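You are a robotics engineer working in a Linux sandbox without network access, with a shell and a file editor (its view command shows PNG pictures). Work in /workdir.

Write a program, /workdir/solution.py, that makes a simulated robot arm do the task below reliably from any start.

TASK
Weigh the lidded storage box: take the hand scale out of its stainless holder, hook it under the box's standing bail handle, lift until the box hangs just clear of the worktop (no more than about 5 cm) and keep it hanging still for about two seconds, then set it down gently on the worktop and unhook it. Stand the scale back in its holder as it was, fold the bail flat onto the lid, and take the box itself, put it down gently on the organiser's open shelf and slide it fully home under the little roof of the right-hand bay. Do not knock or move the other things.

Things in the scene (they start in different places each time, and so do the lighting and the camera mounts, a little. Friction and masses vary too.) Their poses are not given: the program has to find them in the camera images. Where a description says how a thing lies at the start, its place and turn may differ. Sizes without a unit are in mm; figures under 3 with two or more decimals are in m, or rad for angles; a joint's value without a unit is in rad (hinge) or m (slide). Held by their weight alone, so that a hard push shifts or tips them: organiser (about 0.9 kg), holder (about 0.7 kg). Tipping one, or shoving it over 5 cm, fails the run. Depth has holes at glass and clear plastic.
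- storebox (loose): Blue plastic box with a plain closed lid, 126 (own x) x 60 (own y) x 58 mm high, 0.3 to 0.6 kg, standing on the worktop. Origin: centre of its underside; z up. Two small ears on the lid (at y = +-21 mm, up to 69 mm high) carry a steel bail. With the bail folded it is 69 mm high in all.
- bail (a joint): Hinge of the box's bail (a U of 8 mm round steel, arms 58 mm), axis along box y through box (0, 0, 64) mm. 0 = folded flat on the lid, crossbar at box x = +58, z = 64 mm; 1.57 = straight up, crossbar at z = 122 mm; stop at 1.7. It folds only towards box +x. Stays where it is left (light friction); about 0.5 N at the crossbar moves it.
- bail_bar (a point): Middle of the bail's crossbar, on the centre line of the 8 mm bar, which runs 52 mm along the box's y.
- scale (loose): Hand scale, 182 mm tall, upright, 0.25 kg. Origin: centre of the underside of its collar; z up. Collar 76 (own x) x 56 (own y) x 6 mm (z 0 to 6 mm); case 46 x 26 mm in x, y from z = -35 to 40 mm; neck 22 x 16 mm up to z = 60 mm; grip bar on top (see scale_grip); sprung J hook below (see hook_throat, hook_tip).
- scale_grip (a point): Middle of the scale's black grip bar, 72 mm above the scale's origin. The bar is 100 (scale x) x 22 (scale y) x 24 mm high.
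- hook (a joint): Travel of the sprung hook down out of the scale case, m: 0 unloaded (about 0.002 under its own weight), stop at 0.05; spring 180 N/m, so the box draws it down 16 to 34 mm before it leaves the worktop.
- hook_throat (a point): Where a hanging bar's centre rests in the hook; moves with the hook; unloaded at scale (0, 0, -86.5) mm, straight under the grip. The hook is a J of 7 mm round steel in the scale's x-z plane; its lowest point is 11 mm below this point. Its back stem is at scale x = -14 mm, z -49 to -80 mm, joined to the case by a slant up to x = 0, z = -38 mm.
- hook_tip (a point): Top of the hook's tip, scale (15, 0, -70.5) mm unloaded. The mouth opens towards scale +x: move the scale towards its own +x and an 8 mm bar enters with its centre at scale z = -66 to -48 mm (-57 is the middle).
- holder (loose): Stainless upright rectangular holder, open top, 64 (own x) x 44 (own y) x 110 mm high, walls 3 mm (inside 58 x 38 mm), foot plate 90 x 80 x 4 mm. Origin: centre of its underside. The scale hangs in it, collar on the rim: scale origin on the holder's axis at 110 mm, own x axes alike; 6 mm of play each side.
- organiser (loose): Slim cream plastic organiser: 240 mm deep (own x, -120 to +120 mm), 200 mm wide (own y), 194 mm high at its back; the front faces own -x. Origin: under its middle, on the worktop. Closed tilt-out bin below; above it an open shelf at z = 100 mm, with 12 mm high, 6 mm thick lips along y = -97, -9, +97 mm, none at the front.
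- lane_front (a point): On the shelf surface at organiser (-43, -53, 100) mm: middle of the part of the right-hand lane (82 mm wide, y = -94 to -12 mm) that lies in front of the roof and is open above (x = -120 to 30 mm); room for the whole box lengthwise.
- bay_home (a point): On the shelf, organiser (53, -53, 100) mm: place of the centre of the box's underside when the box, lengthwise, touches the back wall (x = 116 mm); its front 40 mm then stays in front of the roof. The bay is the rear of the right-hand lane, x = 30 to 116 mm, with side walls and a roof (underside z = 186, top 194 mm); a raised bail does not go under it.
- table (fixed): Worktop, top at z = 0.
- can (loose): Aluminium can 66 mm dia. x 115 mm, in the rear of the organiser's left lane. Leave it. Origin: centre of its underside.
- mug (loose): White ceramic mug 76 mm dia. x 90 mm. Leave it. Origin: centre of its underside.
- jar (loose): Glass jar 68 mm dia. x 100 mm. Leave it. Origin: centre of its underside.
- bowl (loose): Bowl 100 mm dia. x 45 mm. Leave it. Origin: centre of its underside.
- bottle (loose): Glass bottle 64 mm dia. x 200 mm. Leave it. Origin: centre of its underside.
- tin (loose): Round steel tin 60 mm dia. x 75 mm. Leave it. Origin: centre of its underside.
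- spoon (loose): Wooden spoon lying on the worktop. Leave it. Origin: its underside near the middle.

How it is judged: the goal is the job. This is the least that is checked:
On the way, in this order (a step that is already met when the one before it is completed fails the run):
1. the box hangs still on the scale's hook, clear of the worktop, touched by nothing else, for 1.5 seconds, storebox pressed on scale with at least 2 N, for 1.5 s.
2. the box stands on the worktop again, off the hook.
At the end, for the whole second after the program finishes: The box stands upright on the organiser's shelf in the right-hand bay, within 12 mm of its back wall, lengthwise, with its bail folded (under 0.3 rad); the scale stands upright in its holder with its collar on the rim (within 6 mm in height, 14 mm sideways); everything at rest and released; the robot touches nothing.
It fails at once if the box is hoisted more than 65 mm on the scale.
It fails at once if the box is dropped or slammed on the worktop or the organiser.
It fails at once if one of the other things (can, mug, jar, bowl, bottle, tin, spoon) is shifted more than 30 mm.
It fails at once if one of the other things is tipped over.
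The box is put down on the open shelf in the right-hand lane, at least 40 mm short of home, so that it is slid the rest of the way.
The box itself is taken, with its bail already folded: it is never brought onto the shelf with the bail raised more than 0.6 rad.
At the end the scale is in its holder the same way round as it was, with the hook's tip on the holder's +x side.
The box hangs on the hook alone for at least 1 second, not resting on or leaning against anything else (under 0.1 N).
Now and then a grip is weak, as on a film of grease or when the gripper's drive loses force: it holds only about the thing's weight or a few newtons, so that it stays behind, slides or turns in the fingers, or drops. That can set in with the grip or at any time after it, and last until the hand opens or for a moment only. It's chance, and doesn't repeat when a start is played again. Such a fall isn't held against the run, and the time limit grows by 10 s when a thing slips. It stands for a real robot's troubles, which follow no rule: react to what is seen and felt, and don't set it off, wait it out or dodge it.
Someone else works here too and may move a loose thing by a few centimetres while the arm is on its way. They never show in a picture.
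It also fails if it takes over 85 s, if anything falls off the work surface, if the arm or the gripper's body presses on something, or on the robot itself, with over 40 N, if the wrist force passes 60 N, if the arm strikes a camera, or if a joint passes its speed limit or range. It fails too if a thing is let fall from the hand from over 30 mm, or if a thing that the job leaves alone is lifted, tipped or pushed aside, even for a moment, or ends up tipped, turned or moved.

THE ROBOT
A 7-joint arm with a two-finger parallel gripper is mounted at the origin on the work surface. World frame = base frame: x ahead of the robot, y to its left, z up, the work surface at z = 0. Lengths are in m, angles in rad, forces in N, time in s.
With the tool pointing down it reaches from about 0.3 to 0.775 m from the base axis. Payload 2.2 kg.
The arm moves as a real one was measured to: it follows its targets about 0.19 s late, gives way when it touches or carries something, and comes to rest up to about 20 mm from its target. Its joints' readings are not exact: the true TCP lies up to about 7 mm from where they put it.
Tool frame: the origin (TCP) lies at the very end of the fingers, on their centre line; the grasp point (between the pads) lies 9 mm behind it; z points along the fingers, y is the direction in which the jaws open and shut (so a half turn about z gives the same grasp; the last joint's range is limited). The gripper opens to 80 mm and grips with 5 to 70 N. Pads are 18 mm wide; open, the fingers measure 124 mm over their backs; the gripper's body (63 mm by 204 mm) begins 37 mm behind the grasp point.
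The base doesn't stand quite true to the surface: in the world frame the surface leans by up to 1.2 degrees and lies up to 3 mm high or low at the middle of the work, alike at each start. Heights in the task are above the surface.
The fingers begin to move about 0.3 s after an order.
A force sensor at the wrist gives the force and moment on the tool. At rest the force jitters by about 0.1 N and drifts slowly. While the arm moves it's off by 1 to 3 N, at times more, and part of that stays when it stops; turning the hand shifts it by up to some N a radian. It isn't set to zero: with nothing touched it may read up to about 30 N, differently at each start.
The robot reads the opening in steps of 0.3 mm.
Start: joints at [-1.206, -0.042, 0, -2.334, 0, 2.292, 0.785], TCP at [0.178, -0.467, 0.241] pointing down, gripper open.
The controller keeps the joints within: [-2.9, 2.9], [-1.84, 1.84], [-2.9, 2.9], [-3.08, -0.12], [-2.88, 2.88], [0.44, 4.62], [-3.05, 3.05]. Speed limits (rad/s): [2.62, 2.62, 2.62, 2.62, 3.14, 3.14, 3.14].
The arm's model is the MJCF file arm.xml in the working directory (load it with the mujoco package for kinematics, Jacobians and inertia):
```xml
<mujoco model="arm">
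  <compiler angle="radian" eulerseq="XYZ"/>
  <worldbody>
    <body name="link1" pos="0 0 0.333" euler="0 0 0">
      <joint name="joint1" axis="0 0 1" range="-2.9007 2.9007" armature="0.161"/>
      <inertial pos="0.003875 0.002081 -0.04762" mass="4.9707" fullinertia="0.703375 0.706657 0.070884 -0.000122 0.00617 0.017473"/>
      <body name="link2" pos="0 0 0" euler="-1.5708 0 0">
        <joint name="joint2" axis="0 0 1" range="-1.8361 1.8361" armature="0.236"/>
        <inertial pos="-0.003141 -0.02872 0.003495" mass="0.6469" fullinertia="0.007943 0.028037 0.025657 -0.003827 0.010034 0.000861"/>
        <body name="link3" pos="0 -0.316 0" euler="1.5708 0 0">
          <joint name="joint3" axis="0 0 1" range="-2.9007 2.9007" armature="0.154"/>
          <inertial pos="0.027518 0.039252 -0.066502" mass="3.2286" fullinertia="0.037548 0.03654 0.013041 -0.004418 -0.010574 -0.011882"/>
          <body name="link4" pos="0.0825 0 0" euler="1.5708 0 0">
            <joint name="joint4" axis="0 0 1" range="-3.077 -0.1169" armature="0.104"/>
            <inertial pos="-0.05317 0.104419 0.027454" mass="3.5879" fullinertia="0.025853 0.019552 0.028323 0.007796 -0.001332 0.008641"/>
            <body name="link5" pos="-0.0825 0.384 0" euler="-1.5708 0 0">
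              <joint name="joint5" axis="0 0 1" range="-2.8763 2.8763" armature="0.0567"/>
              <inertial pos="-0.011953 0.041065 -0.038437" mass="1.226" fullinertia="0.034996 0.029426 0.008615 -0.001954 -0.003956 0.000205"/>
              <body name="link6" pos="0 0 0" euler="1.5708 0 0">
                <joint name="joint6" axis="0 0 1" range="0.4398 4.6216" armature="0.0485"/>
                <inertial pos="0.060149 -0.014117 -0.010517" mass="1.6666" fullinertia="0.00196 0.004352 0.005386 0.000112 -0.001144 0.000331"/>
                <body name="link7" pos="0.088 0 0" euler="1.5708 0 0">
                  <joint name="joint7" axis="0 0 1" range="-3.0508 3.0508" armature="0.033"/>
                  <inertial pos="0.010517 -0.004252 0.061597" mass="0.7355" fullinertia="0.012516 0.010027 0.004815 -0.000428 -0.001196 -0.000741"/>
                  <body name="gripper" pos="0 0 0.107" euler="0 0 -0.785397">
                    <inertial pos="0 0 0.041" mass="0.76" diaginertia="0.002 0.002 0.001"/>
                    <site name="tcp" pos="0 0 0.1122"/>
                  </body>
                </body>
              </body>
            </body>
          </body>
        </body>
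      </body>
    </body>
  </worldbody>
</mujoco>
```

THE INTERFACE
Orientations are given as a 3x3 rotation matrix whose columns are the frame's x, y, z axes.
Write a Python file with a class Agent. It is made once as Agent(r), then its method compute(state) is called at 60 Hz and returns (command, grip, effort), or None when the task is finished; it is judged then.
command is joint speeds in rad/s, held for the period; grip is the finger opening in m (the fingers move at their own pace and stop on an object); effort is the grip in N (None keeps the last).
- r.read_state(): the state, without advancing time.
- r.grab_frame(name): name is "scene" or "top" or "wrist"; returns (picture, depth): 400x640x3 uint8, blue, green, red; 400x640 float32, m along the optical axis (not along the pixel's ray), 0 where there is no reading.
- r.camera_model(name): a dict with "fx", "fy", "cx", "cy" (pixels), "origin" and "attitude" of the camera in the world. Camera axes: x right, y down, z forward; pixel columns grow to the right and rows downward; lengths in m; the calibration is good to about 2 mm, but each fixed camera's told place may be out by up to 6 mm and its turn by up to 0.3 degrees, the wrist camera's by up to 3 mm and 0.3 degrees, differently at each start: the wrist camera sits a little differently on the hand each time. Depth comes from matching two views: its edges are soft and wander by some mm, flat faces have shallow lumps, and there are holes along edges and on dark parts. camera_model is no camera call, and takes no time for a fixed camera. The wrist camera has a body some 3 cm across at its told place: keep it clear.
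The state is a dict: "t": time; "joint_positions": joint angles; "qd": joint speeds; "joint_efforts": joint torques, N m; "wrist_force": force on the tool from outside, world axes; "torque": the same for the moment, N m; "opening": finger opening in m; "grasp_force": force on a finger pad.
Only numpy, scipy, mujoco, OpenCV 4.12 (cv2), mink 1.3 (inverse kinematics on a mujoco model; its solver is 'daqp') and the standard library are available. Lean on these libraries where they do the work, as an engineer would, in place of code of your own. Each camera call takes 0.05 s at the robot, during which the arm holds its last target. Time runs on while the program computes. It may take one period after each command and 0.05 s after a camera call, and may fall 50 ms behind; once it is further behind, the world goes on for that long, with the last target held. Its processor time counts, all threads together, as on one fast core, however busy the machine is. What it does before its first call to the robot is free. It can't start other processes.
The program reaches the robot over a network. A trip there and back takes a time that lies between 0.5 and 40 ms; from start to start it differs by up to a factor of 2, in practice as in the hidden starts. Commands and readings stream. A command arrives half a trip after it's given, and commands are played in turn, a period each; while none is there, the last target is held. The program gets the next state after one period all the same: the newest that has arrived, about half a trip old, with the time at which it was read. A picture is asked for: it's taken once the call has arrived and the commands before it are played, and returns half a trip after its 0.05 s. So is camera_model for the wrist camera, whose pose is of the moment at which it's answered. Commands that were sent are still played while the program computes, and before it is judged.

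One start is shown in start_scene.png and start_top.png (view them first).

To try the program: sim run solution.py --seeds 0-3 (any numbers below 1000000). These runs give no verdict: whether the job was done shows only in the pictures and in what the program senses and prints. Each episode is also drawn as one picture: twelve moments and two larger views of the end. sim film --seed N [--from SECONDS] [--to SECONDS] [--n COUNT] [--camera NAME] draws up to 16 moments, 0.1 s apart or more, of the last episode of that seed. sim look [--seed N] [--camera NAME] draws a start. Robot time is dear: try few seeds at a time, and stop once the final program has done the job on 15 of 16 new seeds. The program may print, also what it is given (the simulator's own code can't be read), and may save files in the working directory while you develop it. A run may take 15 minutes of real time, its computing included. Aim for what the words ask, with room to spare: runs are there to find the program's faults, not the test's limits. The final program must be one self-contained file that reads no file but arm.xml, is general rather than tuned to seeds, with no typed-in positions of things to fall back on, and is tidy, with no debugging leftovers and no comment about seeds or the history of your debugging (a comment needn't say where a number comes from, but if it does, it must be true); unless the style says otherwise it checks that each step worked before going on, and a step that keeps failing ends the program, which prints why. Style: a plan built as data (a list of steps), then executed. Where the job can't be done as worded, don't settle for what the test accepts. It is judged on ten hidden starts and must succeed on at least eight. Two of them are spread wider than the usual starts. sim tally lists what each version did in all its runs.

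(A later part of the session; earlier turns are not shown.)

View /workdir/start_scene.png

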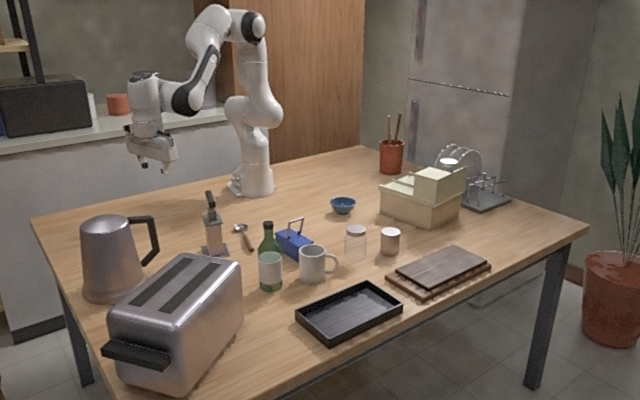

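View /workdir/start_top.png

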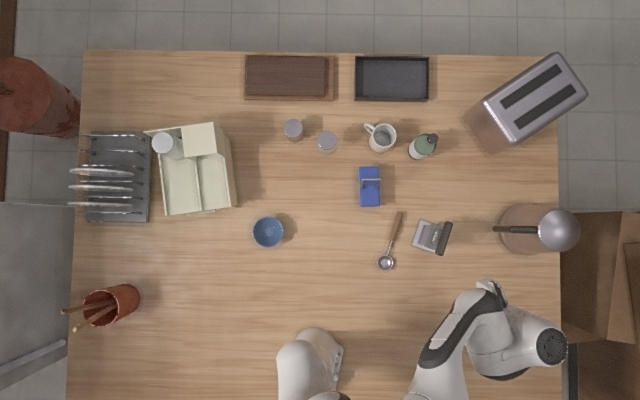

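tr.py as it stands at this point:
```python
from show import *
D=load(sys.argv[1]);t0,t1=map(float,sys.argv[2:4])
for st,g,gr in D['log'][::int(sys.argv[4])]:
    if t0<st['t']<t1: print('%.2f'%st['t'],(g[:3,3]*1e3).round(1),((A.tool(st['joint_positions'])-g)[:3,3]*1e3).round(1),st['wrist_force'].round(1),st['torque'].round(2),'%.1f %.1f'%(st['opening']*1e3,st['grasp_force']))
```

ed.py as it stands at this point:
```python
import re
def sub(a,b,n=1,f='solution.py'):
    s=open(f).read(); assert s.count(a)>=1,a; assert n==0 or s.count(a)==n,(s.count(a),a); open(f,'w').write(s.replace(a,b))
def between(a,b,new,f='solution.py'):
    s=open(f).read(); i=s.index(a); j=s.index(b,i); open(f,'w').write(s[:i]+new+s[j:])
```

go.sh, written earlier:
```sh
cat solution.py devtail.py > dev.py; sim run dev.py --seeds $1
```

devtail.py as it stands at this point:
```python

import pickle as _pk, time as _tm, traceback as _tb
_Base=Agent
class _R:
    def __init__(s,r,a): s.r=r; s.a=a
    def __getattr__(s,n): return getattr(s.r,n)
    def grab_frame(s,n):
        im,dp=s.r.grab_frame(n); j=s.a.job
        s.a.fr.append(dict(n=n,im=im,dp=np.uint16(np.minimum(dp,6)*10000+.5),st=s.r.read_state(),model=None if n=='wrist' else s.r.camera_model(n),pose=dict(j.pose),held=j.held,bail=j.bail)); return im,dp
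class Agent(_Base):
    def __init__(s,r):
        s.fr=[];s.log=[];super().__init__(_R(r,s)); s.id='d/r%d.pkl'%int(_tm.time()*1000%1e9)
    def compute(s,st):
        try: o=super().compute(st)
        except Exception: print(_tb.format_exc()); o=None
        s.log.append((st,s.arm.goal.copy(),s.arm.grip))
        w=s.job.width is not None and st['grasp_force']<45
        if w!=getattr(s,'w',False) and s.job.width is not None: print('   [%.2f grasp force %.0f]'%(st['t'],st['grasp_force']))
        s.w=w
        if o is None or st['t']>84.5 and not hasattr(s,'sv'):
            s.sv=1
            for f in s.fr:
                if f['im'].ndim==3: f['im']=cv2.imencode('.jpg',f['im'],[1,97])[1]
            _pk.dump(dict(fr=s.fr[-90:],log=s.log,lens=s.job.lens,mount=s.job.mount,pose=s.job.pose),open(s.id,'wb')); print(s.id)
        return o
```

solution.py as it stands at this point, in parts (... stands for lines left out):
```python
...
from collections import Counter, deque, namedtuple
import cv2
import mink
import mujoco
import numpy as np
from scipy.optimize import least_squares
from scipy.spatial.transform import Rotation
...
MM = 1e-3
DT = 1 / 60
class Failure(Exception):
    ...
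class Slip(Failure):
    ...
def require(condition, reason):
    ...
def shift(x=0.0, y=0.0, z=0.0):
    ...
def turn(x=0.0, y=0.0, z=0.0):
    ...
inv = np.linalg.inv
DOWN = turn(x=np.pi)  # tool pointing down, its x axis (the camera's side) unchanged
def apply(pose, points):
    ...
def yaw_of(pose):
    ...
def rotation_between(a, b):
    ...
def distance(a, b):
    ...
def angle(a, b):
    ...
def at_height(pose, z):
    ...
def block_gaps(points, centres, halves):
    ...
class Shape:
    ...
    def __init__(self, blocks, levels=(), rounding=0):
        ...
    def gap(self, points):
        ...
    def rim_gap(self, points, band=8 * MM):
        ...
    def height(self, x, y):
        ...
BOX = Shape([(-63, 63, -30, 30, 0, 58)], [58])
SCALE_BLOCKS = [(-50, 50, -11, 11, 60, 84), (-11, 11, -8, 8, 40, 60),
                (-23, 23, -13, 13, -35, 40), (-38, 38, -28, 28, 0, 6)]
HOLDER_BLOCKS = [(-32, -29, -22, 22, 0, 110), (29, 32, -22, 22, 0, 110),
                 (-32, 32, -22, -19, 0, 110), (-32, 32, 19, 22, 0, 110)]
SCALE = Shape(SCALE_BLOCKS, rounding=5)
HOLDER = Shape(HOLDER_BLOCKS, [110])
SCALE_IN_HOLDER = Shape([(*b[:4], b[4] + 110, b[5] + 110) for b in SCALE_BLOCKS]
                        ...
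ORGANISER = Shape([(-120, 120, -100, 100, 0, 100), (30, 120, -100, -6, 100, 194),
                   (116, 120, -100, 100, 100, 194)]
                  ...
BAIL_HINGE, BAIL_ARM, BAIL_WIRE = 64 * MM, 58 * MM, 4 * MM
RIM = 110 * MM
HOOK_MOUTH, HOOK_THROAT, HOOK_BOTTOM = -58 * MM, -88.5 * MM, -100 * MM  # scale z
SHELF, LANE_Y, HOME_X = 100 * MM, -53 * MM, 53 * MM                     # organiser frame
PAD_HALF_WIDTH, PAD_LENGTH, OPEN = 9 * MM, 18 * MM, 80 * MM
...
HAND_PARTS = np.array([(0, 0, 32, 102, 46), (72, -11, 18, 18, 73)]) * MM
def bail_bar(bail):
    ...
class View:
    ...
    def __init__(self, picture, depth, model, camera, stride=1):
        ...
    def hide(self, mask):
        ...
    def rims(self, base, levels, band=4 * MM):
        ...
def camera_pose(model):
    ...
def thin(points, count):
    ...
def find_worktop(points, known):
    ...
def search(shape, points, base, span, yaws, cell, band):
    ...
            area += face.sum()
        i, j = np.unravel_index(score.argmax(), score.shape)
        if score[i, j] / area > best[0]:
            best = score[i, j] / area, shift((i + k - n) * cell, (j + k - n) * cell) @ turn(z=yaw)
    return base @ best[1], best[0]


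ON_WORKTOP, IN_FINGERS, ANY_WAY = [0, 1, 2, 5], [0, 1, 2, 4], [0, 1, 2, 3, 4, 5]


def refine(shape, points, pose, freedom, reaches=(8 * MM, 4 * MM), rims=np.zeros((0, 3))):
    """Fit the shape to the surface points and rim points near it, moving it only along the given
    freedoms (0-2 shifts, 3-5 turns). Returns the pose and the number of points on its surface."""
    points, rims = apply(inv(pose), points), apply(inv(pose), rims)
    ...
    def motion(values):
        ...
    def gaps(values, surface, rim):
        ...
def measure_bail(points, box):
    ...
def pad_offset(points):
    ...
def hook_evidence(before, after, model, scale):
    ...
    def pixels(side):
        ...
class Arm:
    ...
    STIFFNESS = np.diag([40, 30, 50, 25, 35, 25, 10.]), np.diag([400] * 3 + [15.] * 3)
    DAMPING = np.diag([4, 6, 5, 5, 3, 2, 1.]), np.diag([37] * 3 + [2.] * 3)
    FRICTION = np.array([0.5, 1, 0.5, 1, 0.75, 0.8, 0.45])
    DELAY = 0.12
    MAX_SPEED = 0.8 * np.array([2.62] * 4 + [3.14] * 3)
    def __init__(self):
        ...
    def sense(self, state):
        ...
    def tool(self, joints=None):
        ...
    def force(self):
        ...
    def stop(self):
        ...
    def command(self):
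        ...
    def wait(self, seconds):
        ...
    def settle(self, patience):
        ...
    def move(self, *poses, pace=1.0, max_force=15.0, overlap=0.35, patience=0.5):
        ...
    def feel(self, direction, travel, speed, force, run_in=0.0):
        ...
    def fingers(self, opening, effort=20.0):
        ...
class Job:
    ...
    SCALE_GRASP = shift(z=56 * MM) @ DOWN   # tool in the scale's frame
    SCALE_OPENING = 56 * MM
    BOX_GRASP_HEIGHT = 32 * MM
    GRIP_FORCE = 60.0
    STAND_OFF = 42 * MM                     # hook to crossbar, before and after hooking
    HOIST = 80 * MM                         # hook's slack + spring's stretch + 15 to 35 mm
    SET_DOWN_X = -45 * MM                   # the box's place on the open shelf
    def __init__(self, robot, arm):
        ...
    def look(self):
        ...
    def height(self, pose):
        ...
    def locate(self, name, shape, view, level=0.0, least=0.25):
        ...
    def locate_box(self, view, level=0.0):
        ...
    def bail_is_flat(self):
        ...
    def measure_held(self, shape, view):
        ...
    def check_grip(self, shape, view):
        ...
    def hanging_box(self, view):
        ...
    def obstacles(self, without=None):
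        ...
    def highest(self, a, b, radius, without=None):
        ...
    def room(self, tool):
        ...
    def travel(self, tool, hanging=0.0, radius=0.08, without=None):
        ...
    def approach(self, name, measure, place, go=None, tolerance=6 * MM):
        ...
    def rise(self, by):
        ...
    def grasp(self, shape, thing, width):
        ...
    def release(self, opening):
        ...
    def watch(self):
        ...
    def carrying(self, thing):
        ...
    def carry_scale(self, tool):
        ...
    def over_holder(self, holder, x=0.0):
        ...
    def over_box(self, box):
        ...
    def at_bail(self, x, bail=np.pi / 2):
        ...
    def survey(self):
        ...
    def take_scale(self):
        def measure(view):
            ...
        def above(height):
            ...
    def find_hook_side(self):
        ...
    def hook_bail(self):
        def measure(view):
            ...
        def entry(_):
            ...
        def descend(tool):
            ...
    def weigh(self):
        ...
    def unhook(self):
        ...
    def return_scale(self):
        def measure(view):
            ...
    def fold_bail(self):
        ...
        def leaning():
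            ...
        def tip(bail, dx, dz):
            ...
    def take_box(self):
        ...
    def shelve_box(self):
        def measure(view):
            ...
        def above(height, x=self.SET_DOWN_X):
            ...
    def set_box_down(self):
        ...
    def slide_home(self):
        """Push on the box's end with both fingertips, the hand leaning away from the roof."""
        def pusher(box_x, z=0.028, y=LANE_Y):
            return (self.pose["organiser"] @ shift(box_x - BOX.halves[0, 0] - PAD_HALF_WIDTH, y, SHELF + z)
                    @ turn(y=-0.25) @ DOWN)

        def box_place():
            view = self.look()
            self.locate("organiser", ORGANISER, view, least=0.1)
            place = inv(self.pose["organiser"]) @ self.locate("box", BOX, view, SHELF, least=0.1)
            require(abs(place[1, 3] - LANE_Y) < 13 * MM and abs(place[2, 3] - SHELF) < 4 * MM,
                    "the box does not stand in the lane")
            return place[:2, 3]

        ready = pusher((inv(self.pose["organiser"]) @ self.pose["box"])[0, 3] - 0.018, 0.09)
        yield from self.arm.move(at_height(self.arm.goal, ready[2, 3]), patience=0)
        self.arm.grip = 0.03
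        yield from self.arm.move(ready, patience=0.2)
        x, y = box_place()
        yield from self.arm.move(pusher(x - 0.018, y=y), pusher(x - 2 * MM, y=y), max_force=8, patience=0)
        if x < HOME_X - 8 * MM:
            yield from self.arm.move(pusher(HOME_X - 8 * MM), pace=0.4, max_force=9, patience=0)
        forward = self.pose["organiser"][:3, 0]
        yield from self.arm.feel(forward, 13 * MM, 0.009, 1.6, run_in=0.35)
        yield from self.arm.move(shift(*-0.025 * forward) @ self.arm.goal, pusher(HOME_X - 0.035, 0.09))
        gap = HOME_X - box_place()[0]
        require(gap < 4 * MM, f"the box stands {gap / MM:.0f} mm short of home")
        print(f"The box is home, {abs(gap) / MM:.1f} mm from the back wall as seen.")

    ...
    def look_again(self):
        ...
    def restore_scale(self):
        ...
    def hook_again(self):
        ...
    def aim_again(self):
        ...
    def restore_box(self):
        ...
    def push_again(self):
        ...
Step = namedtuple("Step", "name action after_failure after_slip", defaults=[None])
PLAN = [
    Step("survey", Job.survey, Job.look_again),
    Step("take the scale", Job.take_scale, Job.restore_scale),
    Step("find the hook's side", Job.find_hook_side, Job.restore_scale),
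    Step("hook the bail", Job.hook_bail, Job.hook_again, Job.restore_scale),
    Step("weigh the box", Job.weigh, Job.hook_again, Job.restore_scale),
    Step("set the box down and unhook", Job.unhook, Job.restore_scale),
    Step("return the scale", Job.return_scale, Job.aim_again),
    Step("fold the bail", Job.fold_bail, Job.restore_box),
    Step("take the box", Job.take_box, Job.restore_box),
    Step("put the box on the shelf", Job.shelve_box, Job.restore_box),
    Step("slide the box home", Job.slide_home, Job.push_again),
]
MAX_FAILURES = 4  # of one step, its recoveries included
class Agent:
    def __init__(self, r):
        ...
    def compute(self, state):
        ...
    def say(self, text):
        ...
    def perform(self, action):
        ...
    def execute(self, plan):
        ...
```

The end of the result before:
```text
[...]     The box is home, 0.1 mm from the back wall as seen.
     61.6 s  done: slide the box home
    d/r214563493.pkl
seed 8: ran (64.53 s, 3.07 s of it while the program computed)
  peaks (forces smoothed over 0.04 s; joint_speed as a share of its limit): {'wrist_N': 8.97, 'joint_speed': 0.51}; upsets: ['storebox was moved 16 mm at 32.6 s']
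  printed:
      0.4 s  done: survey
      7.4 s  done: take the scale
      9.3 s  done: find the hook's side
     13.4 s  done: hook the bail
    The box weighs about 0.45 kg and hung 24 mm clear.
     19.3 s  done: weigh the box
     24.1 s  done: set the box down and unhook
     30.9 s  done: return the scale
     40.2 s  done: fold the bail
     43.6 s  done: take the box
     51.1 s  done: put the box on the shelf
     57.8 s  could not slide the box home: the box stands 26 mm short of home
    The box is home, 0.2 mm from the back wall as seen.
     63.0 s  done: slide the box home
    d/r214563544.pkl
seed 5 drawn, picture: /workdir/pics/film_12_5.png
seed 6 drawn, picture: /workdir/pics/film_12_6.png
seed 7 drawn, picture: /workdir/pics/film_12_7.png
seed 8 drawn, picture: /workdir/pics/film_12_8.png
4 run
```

```bash
cd /workdir; sed -i "s/%int(_tm.time()\*1000%1e9)/%int.from_bytes(__import__('os').urandom(3))/" devtail.py; python3 show.py 214563493 43 99; python3 tr.py 214563493 54 60.5 6
```

View /workdir/m.png

```text
43.7 wrist [ 521.9 -105.1   50.7  -26.8] held [-1.72 -0.51 31.85  0.35] 0.0 F [ 0.1  -3.64 -5.49] 59.8
46.5 wrist [476.8 319.9 186.2   0. ] held [-1.55 -0.48 31.94  0.24] o[594.2 388.1  10.3  -2.5] 0.0 F [-0.72 -4.32 -5.1 ] 59.8
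47.7 wrist [544.4 333.8 170.6  -2.6] held None o[593.8 386.3   9.   -2.7] b[546.  335.9 108.   -2.5] 0.0 F [-0.43 -3.62 -4.97] 59.8
51.4 wrist [454.6 337.4 195.7  -2.6] held None o[591.7 390.5  10.3  -2.6] b[545.2 339.7 109.1  -1.3] 0.0 F [-1.16 -4.11  0.29] 0.0
56.4 wrist [532.4 337.9 197.9  -2.6] held None o[592.  387.7   9.7  -2.4] b[615.1 333.7 109.7  -2.5] 0.0 F [-1.05 -4.05  0.58] 0.0
58.3 wrist [519.9 334.8 199.8  -2.9] held None o[592.7 387.5   9.9  -2.8] b[640.7 332.8 110.5  -2.4] 0.0 F [-1.44 -3.72  0.16] 0.0
61.6 wrist [532.7 336.1 196.8  -2.8] held None o[592.1 387.6   9.7  -2.5] b[640.8 332.2 110.2  -2.7] 0.0 F [-1.01 -4.09  0.12] 0.0
54.07 [560.  337.4 137.2] [-1.8  0.2 -0.1] [-4.1 -3.7  1.4] [ 0.04  0.99 -0.04] 29.8 1.5
54.17 [560.2 337.4 137.2] [-1.7  0.1 -0.1] [-4.3 -4.   1.3] [-0.01  1.03 -0.06] 29.8 1.6
54.27 [560.2 337.4 137.2] [-1.7  0.1 -0.1] [-4.3 -3.9  1.1] [-0.01  1.04 -0.07] 29.8 1.6
54.37 [560.8 337.4 137.2] [-2.3  0.2 -0.1] [-4.3 -3.9  1. ] [-0.    1.04 -0.06] 29.8 1.6
54.47 [561.7 337.4 137.2] [-2.5  0.2 -0. ] [-4.7 -3.6  0.5] [-0.01  1.05 -0.06] 29.8 1.5
54.57 [562.6 337.3 137.3] [-1.4  0.3 -0.1] [-4.7 -3.8  1.6] [-0.01  1.04 -0.06] 29.8 1.6
54.67 [563.5 337.3 137.3] [-0.4  0.4 -0.1] [-4.4 -3.8  1.4] [-0.01  1.02 -0.06] 29.8 1.6
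54.77 [564.4 337.2 137.3] [-0.3  0.4 -0.1] [-4.3 -3.8  1.2] [ 0.02  1.03 -0.05] 29.8 1.6
54.87 [565.3 337.2 137.3] [-1.2  0.4 -0.1] [-4.3 -3.4  1.1] [ 0.05  1.05 -0.04] 29.8 1.6
54.97 [566.2 337.2 137.3] [-1.9  0.4 -0.1] [-4.5 -3.8  0.5] [ 0.05  1.04 -0.05] 29.8 1.5
55.07 [567.1 337.1 137.3] [-1.8  0.1 -0.1] [-4.7 -3.7  0.6] [ 0.06  1.04 -0.04] 29.8 1.5
55.17 [568.  337.1 137.3] [-1.  -0.1 -0.1] [-4.2 -3.8  0.7] [ 0.03  1.03 -0.05] 29.8 1.5
55.27 [568.9 337.  137.4] [-0.4 -0.1 -0.2] [-6.5 -3.7  2.5] [ 0.05  1.47 -0.04] 29.8 3.0
55.37 [568.1 337.  137.1] [ 0.5 -0.   0. ] [-5.8 -3.9  2.3] [-0.01  1.33 -0.06] 29.8 2.4
55.47 [560.8 337.3 137. ] [ 7.6 -0.3  0.1] [-4.6 -3.8  2.3] [-0.01  1.06 -0.06] 29.8 2.0
55.57 [549.1 337.8 136.8] [15.6 -1.6 -0.4] [-0.3 -3.7  0.1] [-0.03  0.33 -0.05] 29.8 0.0
55.67 [543.3 338.  139.1] [13.3 -2.8 -3.9] [-1.6 -4.3  0.6] [-0.02  0.48 -0.06] 29.8 0.0
55.77 [541.1 338.  150.1] [ 10.   -2.4 -13.9] [-1.5 -4.5 -1.7] [-0.03  0.55 -0.09] 29.8 0.0
55.87 [537.8 338.  168.1] [ 10.5  -0.6 -21.2] [-0.1 -4.8 -0.8] [-0.02  0.42 -0.05] 29.8 0.0
55.97 [534.6 338.  186. ] [  7.2   0.7 -20.5] [-1.  -2.9  1. ] [-0.01  0.44 -0.06] 29.8 0.0
56.07 [532.6 338.  196.6] [  2.4   1.  -11.8] [-2.4 -3.5  1.3] [-0.01  0.47 -0.05] 29.8 0.0
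56.17 [532.2 338.  198.8] [ 0.1  0.8 -1.9] [-1.4 -3.4  2.1] [-0.01  0.45 -0.05] 29.8 0.0
56.27 [532.2 338.  198.8] [ 0.2  0.1 -0.5] [-1.2 -4.1  0.1] [-0.02  0.43 -0.05] 29.8 0.0
56.56 [530.2 338.1 198.7] [ 2.1 -0.2 -0.9] [-1.3 -4.1  0.1] [-0.03  0.45 -0.06] 29.8 0.0
56.66 [520.7 338.5 198.5] [10.6 -0.7 -0.9] [ 0.2 -4.   0.4] [-0.01  0.27 -0.03] 29.8 0.0
56.76 [512.9 338.8 198.4] [ 9.8 -1.9 -1.7] [-1.1 -4.3  0.8] [-0.03  0.43 -0.06] 29.8 0.0
56.86 [512.2 338.8 198.4] [ 2.6 -1.9 -1.5] [-2.5 -4.1 -0.1] [-0.03  0.59 -0.06] 29.8 0.0
56.96 [512.2 338.8 198.4] [ 2.1 -1.2 -0.7] [-0.8 -4.   0.3] [-0.02  0.41 -0.05] 29.8 0.0
57.06 [512.2 338.8 198.4] [ 2.  -1.1 -0.7] [-1.1 -4.   0.4] [-0.01  0.42 -0.05] 29.8 0.0
57.16 [512.2 338.8 198.4] [ 1.8 -0.8 -0.7] [-1.1 -4.   0.5] [-0.01  0.43 -0.05] 29.8 0.0
57.26 [512.2 338.8 198.4] [ 1.5 -0.4 -0.7] [-1.  -4.1  0.4] [-0.01  0.43 -0.05] 29.8 0.0
57.36 [512.2 338.8 198.4] [ 1.3 -0.2 -0.7] [-1.  -3.8  0.3] [-0.    0.43 -0.05] 29.8 0.0
57.46 [512.2 338.8 198.2] [ 1.2 -0.1 -0.5] [-0.9 -3.6  0.4] [-0.01  0.42 -0.06] 29.8 0.0
57.56 [512.2 338.8 198. ] [ 1.   0.1 -0.3] [-1.4 -3.8  0.5] [-0.02  0.43 -0.06] 29.8 0.0
57.66 [512.2 338.8 198. ] [ 0.9  0.4 -0.6] [-0.8 -3.6  0. ] [-0.    0.43 -0.06] 29.8 0.0
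57.76 [514.4 338.2 198. ] [-1.4  0.9 -0.7] [-0.8 -3.8  0.1] [-0.02  0.43 -0.05] 29.8 0.0
57.86 [521.7 336.2 198. ] [-8.3  2.4 -0.6] [-1.7 -3.5  0.1] [ 0.03  0.54 -0.04] 29.8 0.0
57.96 [523.4 335.8 198. ] [-6.   1.   0.9] [ 0.4 -4.   0.4] [-0.04  0.36 -0.06] 29.8 0.0
58.06 [523.4 335.8 198. ] [-5.   0.7  1.6] [-1.6 -3.5 -0.1] [ 0.01  0.49 -0.04] 29.8 0.0
58.16 [523.4 335.8 198. ] [-4.8  0.3  1.6] [-1.4 -3.8 -0.1] [-0.02  0.44 -0.05] 29.8 0.0
58.26 [523.4 335.8 198. ] [-4.2 -0.4  1.7] [-1.3 -3.9 -0.1] [-0.02  0.45 -0.05] 29.8 0.0
58.57 [524.3 335.8 196. ] [-3.1 -0.9  3.5] [-1.2 -4.   0.3] [-0.01  0.44 -0.05] 29.8 0.0
58.67 [528.6 336.  186.1] [-6.6 -0.8 11.4] [-1.7 -4.6  1.5] [-0.02  0.47 -0.06] 29.8 0.0
58.77 [536.  336.3 169.3] [-9.1 -0.8 18.5] [-1.8 -3.3  1.6] [-0.02  0.47 -0.06] 29.8 0.0
58.87 [543.7 336.6 151.7] [-7.8 -0.1 19.2] [-0.1 -4.5  1.4] [-0.01  0.41 -0.05] 29.8 0.0
58.97 [548.8 336.8 140. ] [-4.5  0.2 13. ] [-0.5 -3.6 -0.6] [ 0.01  0.39 -0.04] 29.8 0.0
59.07 [552.5 336.7 136.8] [-4.4 -0.9  4.4] [-0.1 -3.7 -0.9] [-0.02  0.42 -0.06] 29.8 0.0
59.17 [561.5 336.3 136.9] [-11.2  -0.8   2.5] [-2.8 -4.1 -0.7] [-0.06  0.65 -0.07] 29.8 0.0
59.27 [566.2 336.1 137. ] [-6.   0.9  4.8] [-0.9 -3.8  1.1] [ 0.    0.37 -0.04] 29.8 0.0
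59.37 [566.3 336.1 137. ] [0.2 1.3 3.4] [-0.2 -3.9  0.9] [-0.01  0.31 -0.04] 29.8 0.0
59.47 [566.7 336.  137. ] [-0.8  0.8 -0.2] [-1.4 -4.4 -0. ] [-0.03  0.46 -0.05] 29.8 0.0
59.57 [567.6 336.  137.1] [-1.8  0.4 -2.1] [-1.6 -3.9  0.7] [ 0.01  0.46 -0.05] 29.8 0.0
59.67 [568.5 336.  137.1] [-1.3  0.1 -1.7] [-1.3 -3.4  0.4] [-0.01  0.44 -0.05] 29.8 0.0
59.77 [569.4 335.9 137.1] [-1.3 -0.2 -0.8] [-2.3 -3.5 -0.8] [ 0.1   0.8  -0.02] 29.8 0.7
59.87 [570.3 335.9 137.1] [-2.2 -0.2 -0.8] [-2.5 -3.5 -0.2] [ 0.07  0.78 -0.03] 29.8 0.7
59.97 [571.2 335.8 137.1] [-2.9 -0.1 -0.9] [-3.8 -4.2 -0.1] [-0.04  1.   -0.07] 29.8 1.3
60.07 [568.2 335.8 136.2] [ 0.2 -0.   0. ] [-5.2 -4.8  0.4] [-0.15  1.25 -0.1 ] 29.8 2.0
60.17 [562.5 336.1 136.1] [ 5.9 -0.2  0.1] [-3.9 -5.7  1.2] [-0.27  1.03 -0.14] 29.8 1.6
60.27 [550.7 336.7 135.8] [14.1 -0.8 -0.4] [ 0.4 -3.8 -0.2] [-0.02  0.31 -0.05] 29.8 0.0
60.37 [543.5 337.  137.2] [11.8 -0.9 -2.4] [-2.1 -3.2 -0.2] [-0.01  0.48 -0.05] 29.8 0.0
60.47 [541.5 336.8 146.6] [  6.9  -0.2 -11.1] [-2.  -3.6 -1.6] [-0.09  0.62 -0.07] 29.8 0.0
```

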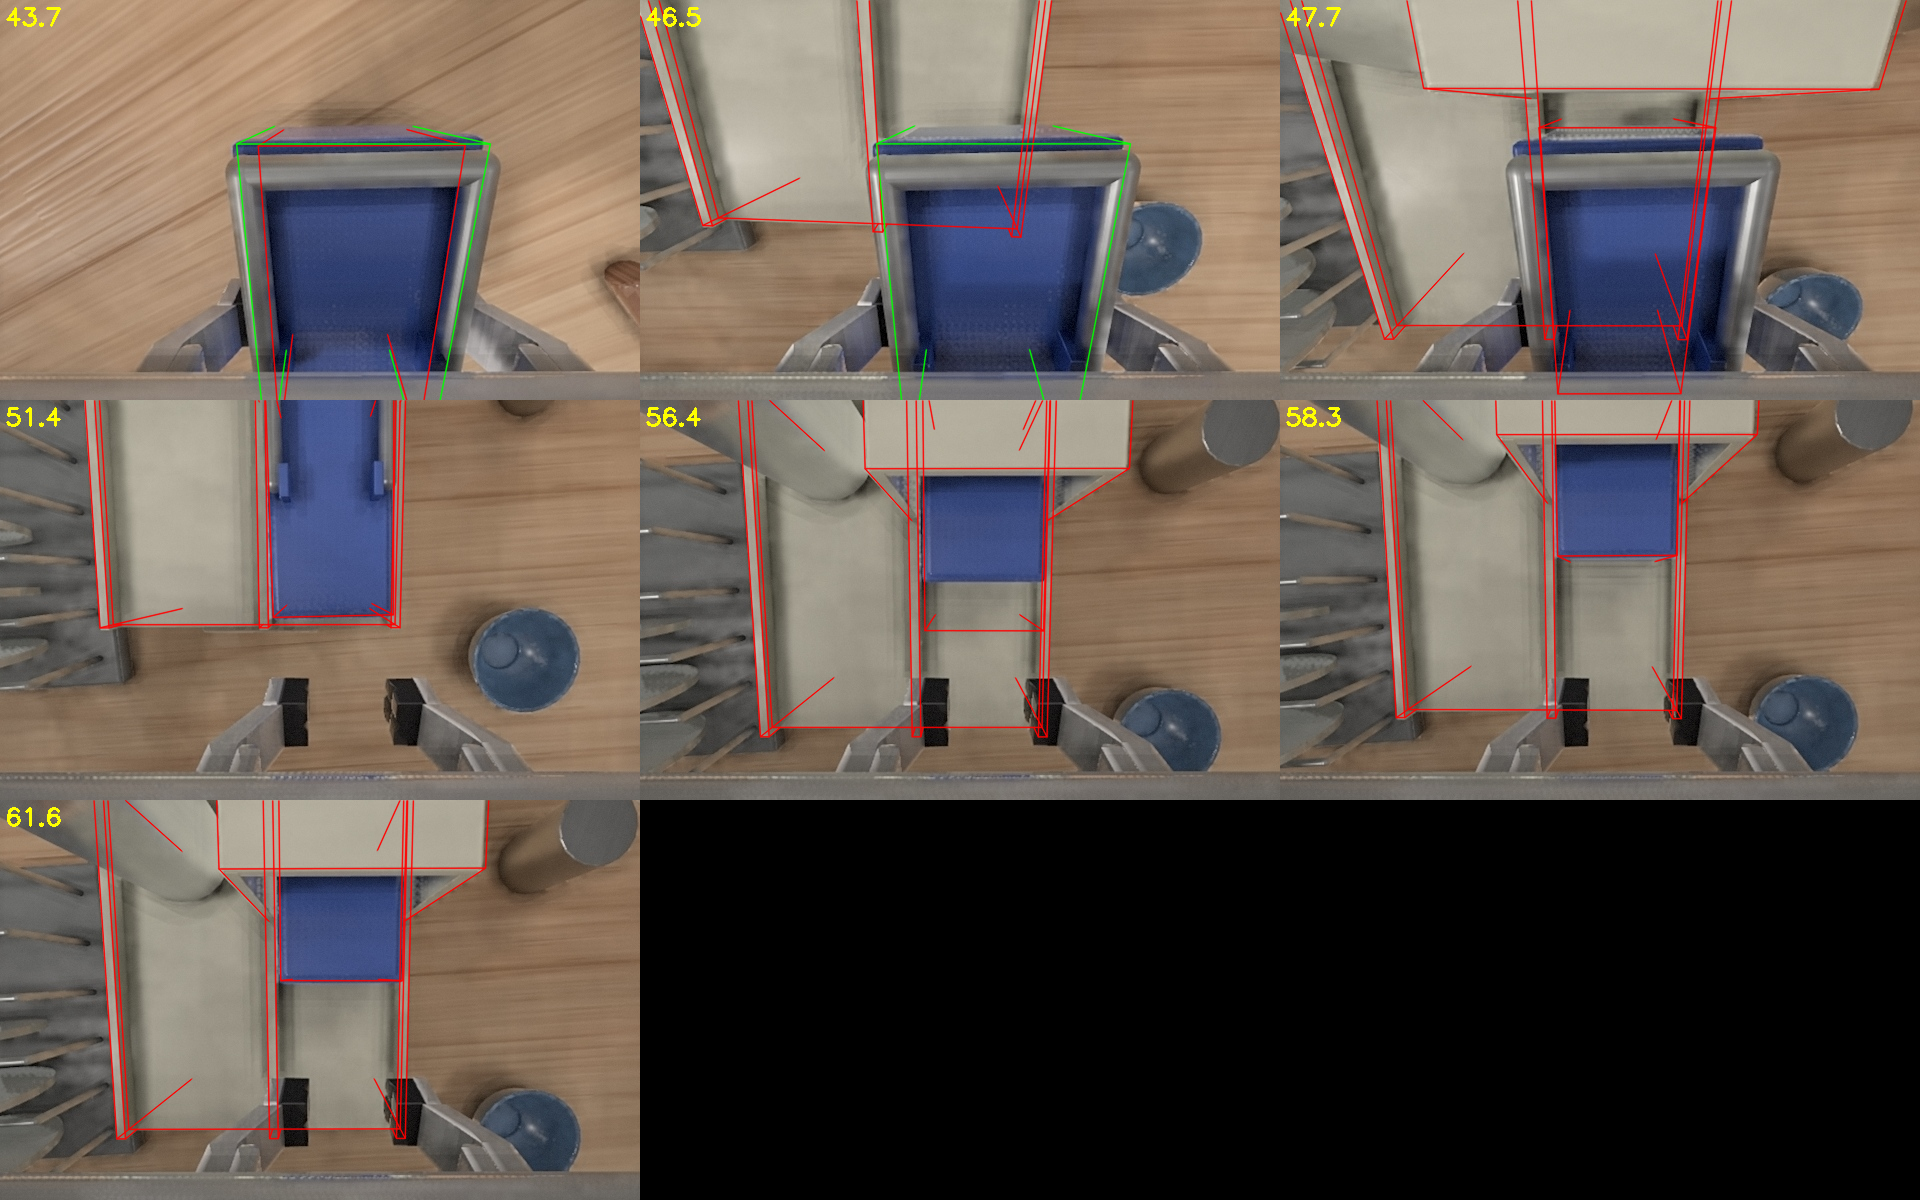

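```bash
cd /workdir; python3 - <<'E'
from ed import *
sub('''        yield from self.arm.move(shift(*-0.025 * forward)''','''        self.pose["box"] = self.pose["organiser"] @ shift(HOME_X, LANE_Y, SHELF)
        yield from self.arm.move(shift(*-0.025 * forward)''')
sub('ON_WORKTOP, IN_FINGERS, ANY_WAY = [0, 1, 2, 5], [0, 1, 2, 4], [0, 1, 2, 3, 4, 5]','ON_WORKTOP, IN_FINGERS, ANY_WAY = [0, 1, 2, 5], [0, 2, 4], [0, 1, 2, 3, 4, 5]')
E
sh go.sh 9-16 | grep -v 'done: \(survey\|find\|hook\|take\|set\|put\|weigh\|fold\|return\)'
```

```text
seed 9: ran (67.37 s, 3.02 s of it while the program computed)
  peaks (forces smoothed over 0.04 s; joint_speed as a share of its limit): {'wrist_N': 8.53, 'joint_speed': 0.46}; upsets: ['storebox was moved 22 mm at 40.9 s']
  printed:
       [5.23 grasp force 17]
      6.0 s  could not take the scale: it slid 13 mm and turned 0.01 rad in the fingers
    The box weighs about 0.58 kg and hung 21 mm clear.
    The box is home, 0.0 mm from the back wall as seen.
     65.8 s  done: slide the box home
    d/r13408074.pkl
seed 10: ran (57.79 s, 2.49 s of it while the program computed)
  peaks (forces smoothed over 0.04 s; joint_speed as a share of its limit): {'wrist_N': 9.34, 'joint_speed': 0.42}
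  printed:
    The box weighs about 0.50 kg and hung 23 mm clear.
    The box is home, 0.1 mm from the back wall as seen.
     56.2 s  done: slide the box home
    d/r7670054.pkl
seed 11: ran (63.97 s, 2.27 s of it while the program computed)
  peaks (forces smoothed over 0.04 s; joint_speed as a share of its limit): {'wrist_N': 10.24, 'joint_speed': 0.66}
  printed:
    The box weighs about 0.57 kg and hung 20 mm clear.
     27.4 s  could not return the scale: the holder is not where it was last seen
    The box is home, 0.2 mm from the back wall as seen.
     62.4 s  done: slide the box home
    d/r15426194.pkl
seed 12: ran (65.29 s, 3.01 s of it while the program computed)
  peaks (forces smoothed over 0.04 s; joint_speed as a share of its limit): {'wrist_N': 9.73, 'joint_speed': 0.53}
  printed:
       [5.46 grasp force 11]
      6.2 s  could not take the scale: it slid 13 mm and turned 0.01 rad in the fingers
    The box weighs about 0.57 kg and hung 21 mm clear.
    The box is home, 0.2 mm from the back wall as seen.
     63.7 s  done: slide the box home
    d/r5511803.pkl
seed 13: ran (57.43 s, 2.54 s of it while the program computed)
  peaks (forces smoothed over 0.04 s; joint_speed as a share of its limit): {'wrist_N': 8.92, 'joint_speed': 0.48}; upsets: ['storebox was moved 32 mm at 11.4 s']
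  printed:
    The box weighs about 0.46 kg and hung 24 mm clear.
    The box is home, 0.2 mm from the back wall as seen.
     55.9 s  done: slide the box home
    d/r12234429.pkl
seed 14: ran (57.05 s, 2.45 s of it while the program computed)
  peaks (forces smoothed over 0.04 s; joint_speed as a share of its limit): {'wrist_N': 7.88, 'joint_speed': 0.47}
  printed:
    The box weighs about 0.44 kg and hung 24 mm clear.
    The box is home, 0.4 mm from the back wall as seen.
     55.5 s  done: slide the box home
    d/r12266242.pkl
seed 15: ran (60.16 s, 2.71 s of it while the program computed)
  peaks (forces smoothed over 0.04 s; joint_speed as a share of its limit): {'wrist_N': 9.58, 'joint_speed': 0.53}
  printed:
    The box weighs about 0.47 kg and hung 25 mm clear.
    The box is home, 0.1 mm from the back wall as seen.
     58.6 s  done: slide the box home
    d/r6845722.pkl
seed 16: ran (57.25 s, 2.53 s of it while the program computed)
  peaks (forces smoothed over 0.04 s; joint_speed as a share of its limit): {'wrist_N': 9.49, 'joint_speed': 0.53}; upsets: ['storebox was moved 20 mm at 10.5 s']
  printed:
    The box weighs about 0.34 kg and hung 32 mm clear.
    The box is home, 0.2 mm from the back wall as seen.
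     55.7 s  done: slide the box home
    d/r9858826.pkl
seed 9 drawn, picture: /workdir/pics/film_20_9.png
seed 10 drawn, picture: /workdir/pics/film_20_10.png
seed 11 drawn, picture: /workdir/pics/film_20_11.png
seed 12 drawn, picture: /workdir/pics/film_20_12.png
seed 13 drawn, picture: /workdir/pics/film_20_13.png
seed 14 drawn, picture: /workdir/pics/film_20_14.png
seed 15 drawn, picture: /workdir/pics/film_20_15.png
seed 16 drawn, picture: /workdir/pics/film_20_16.png
8 run
```

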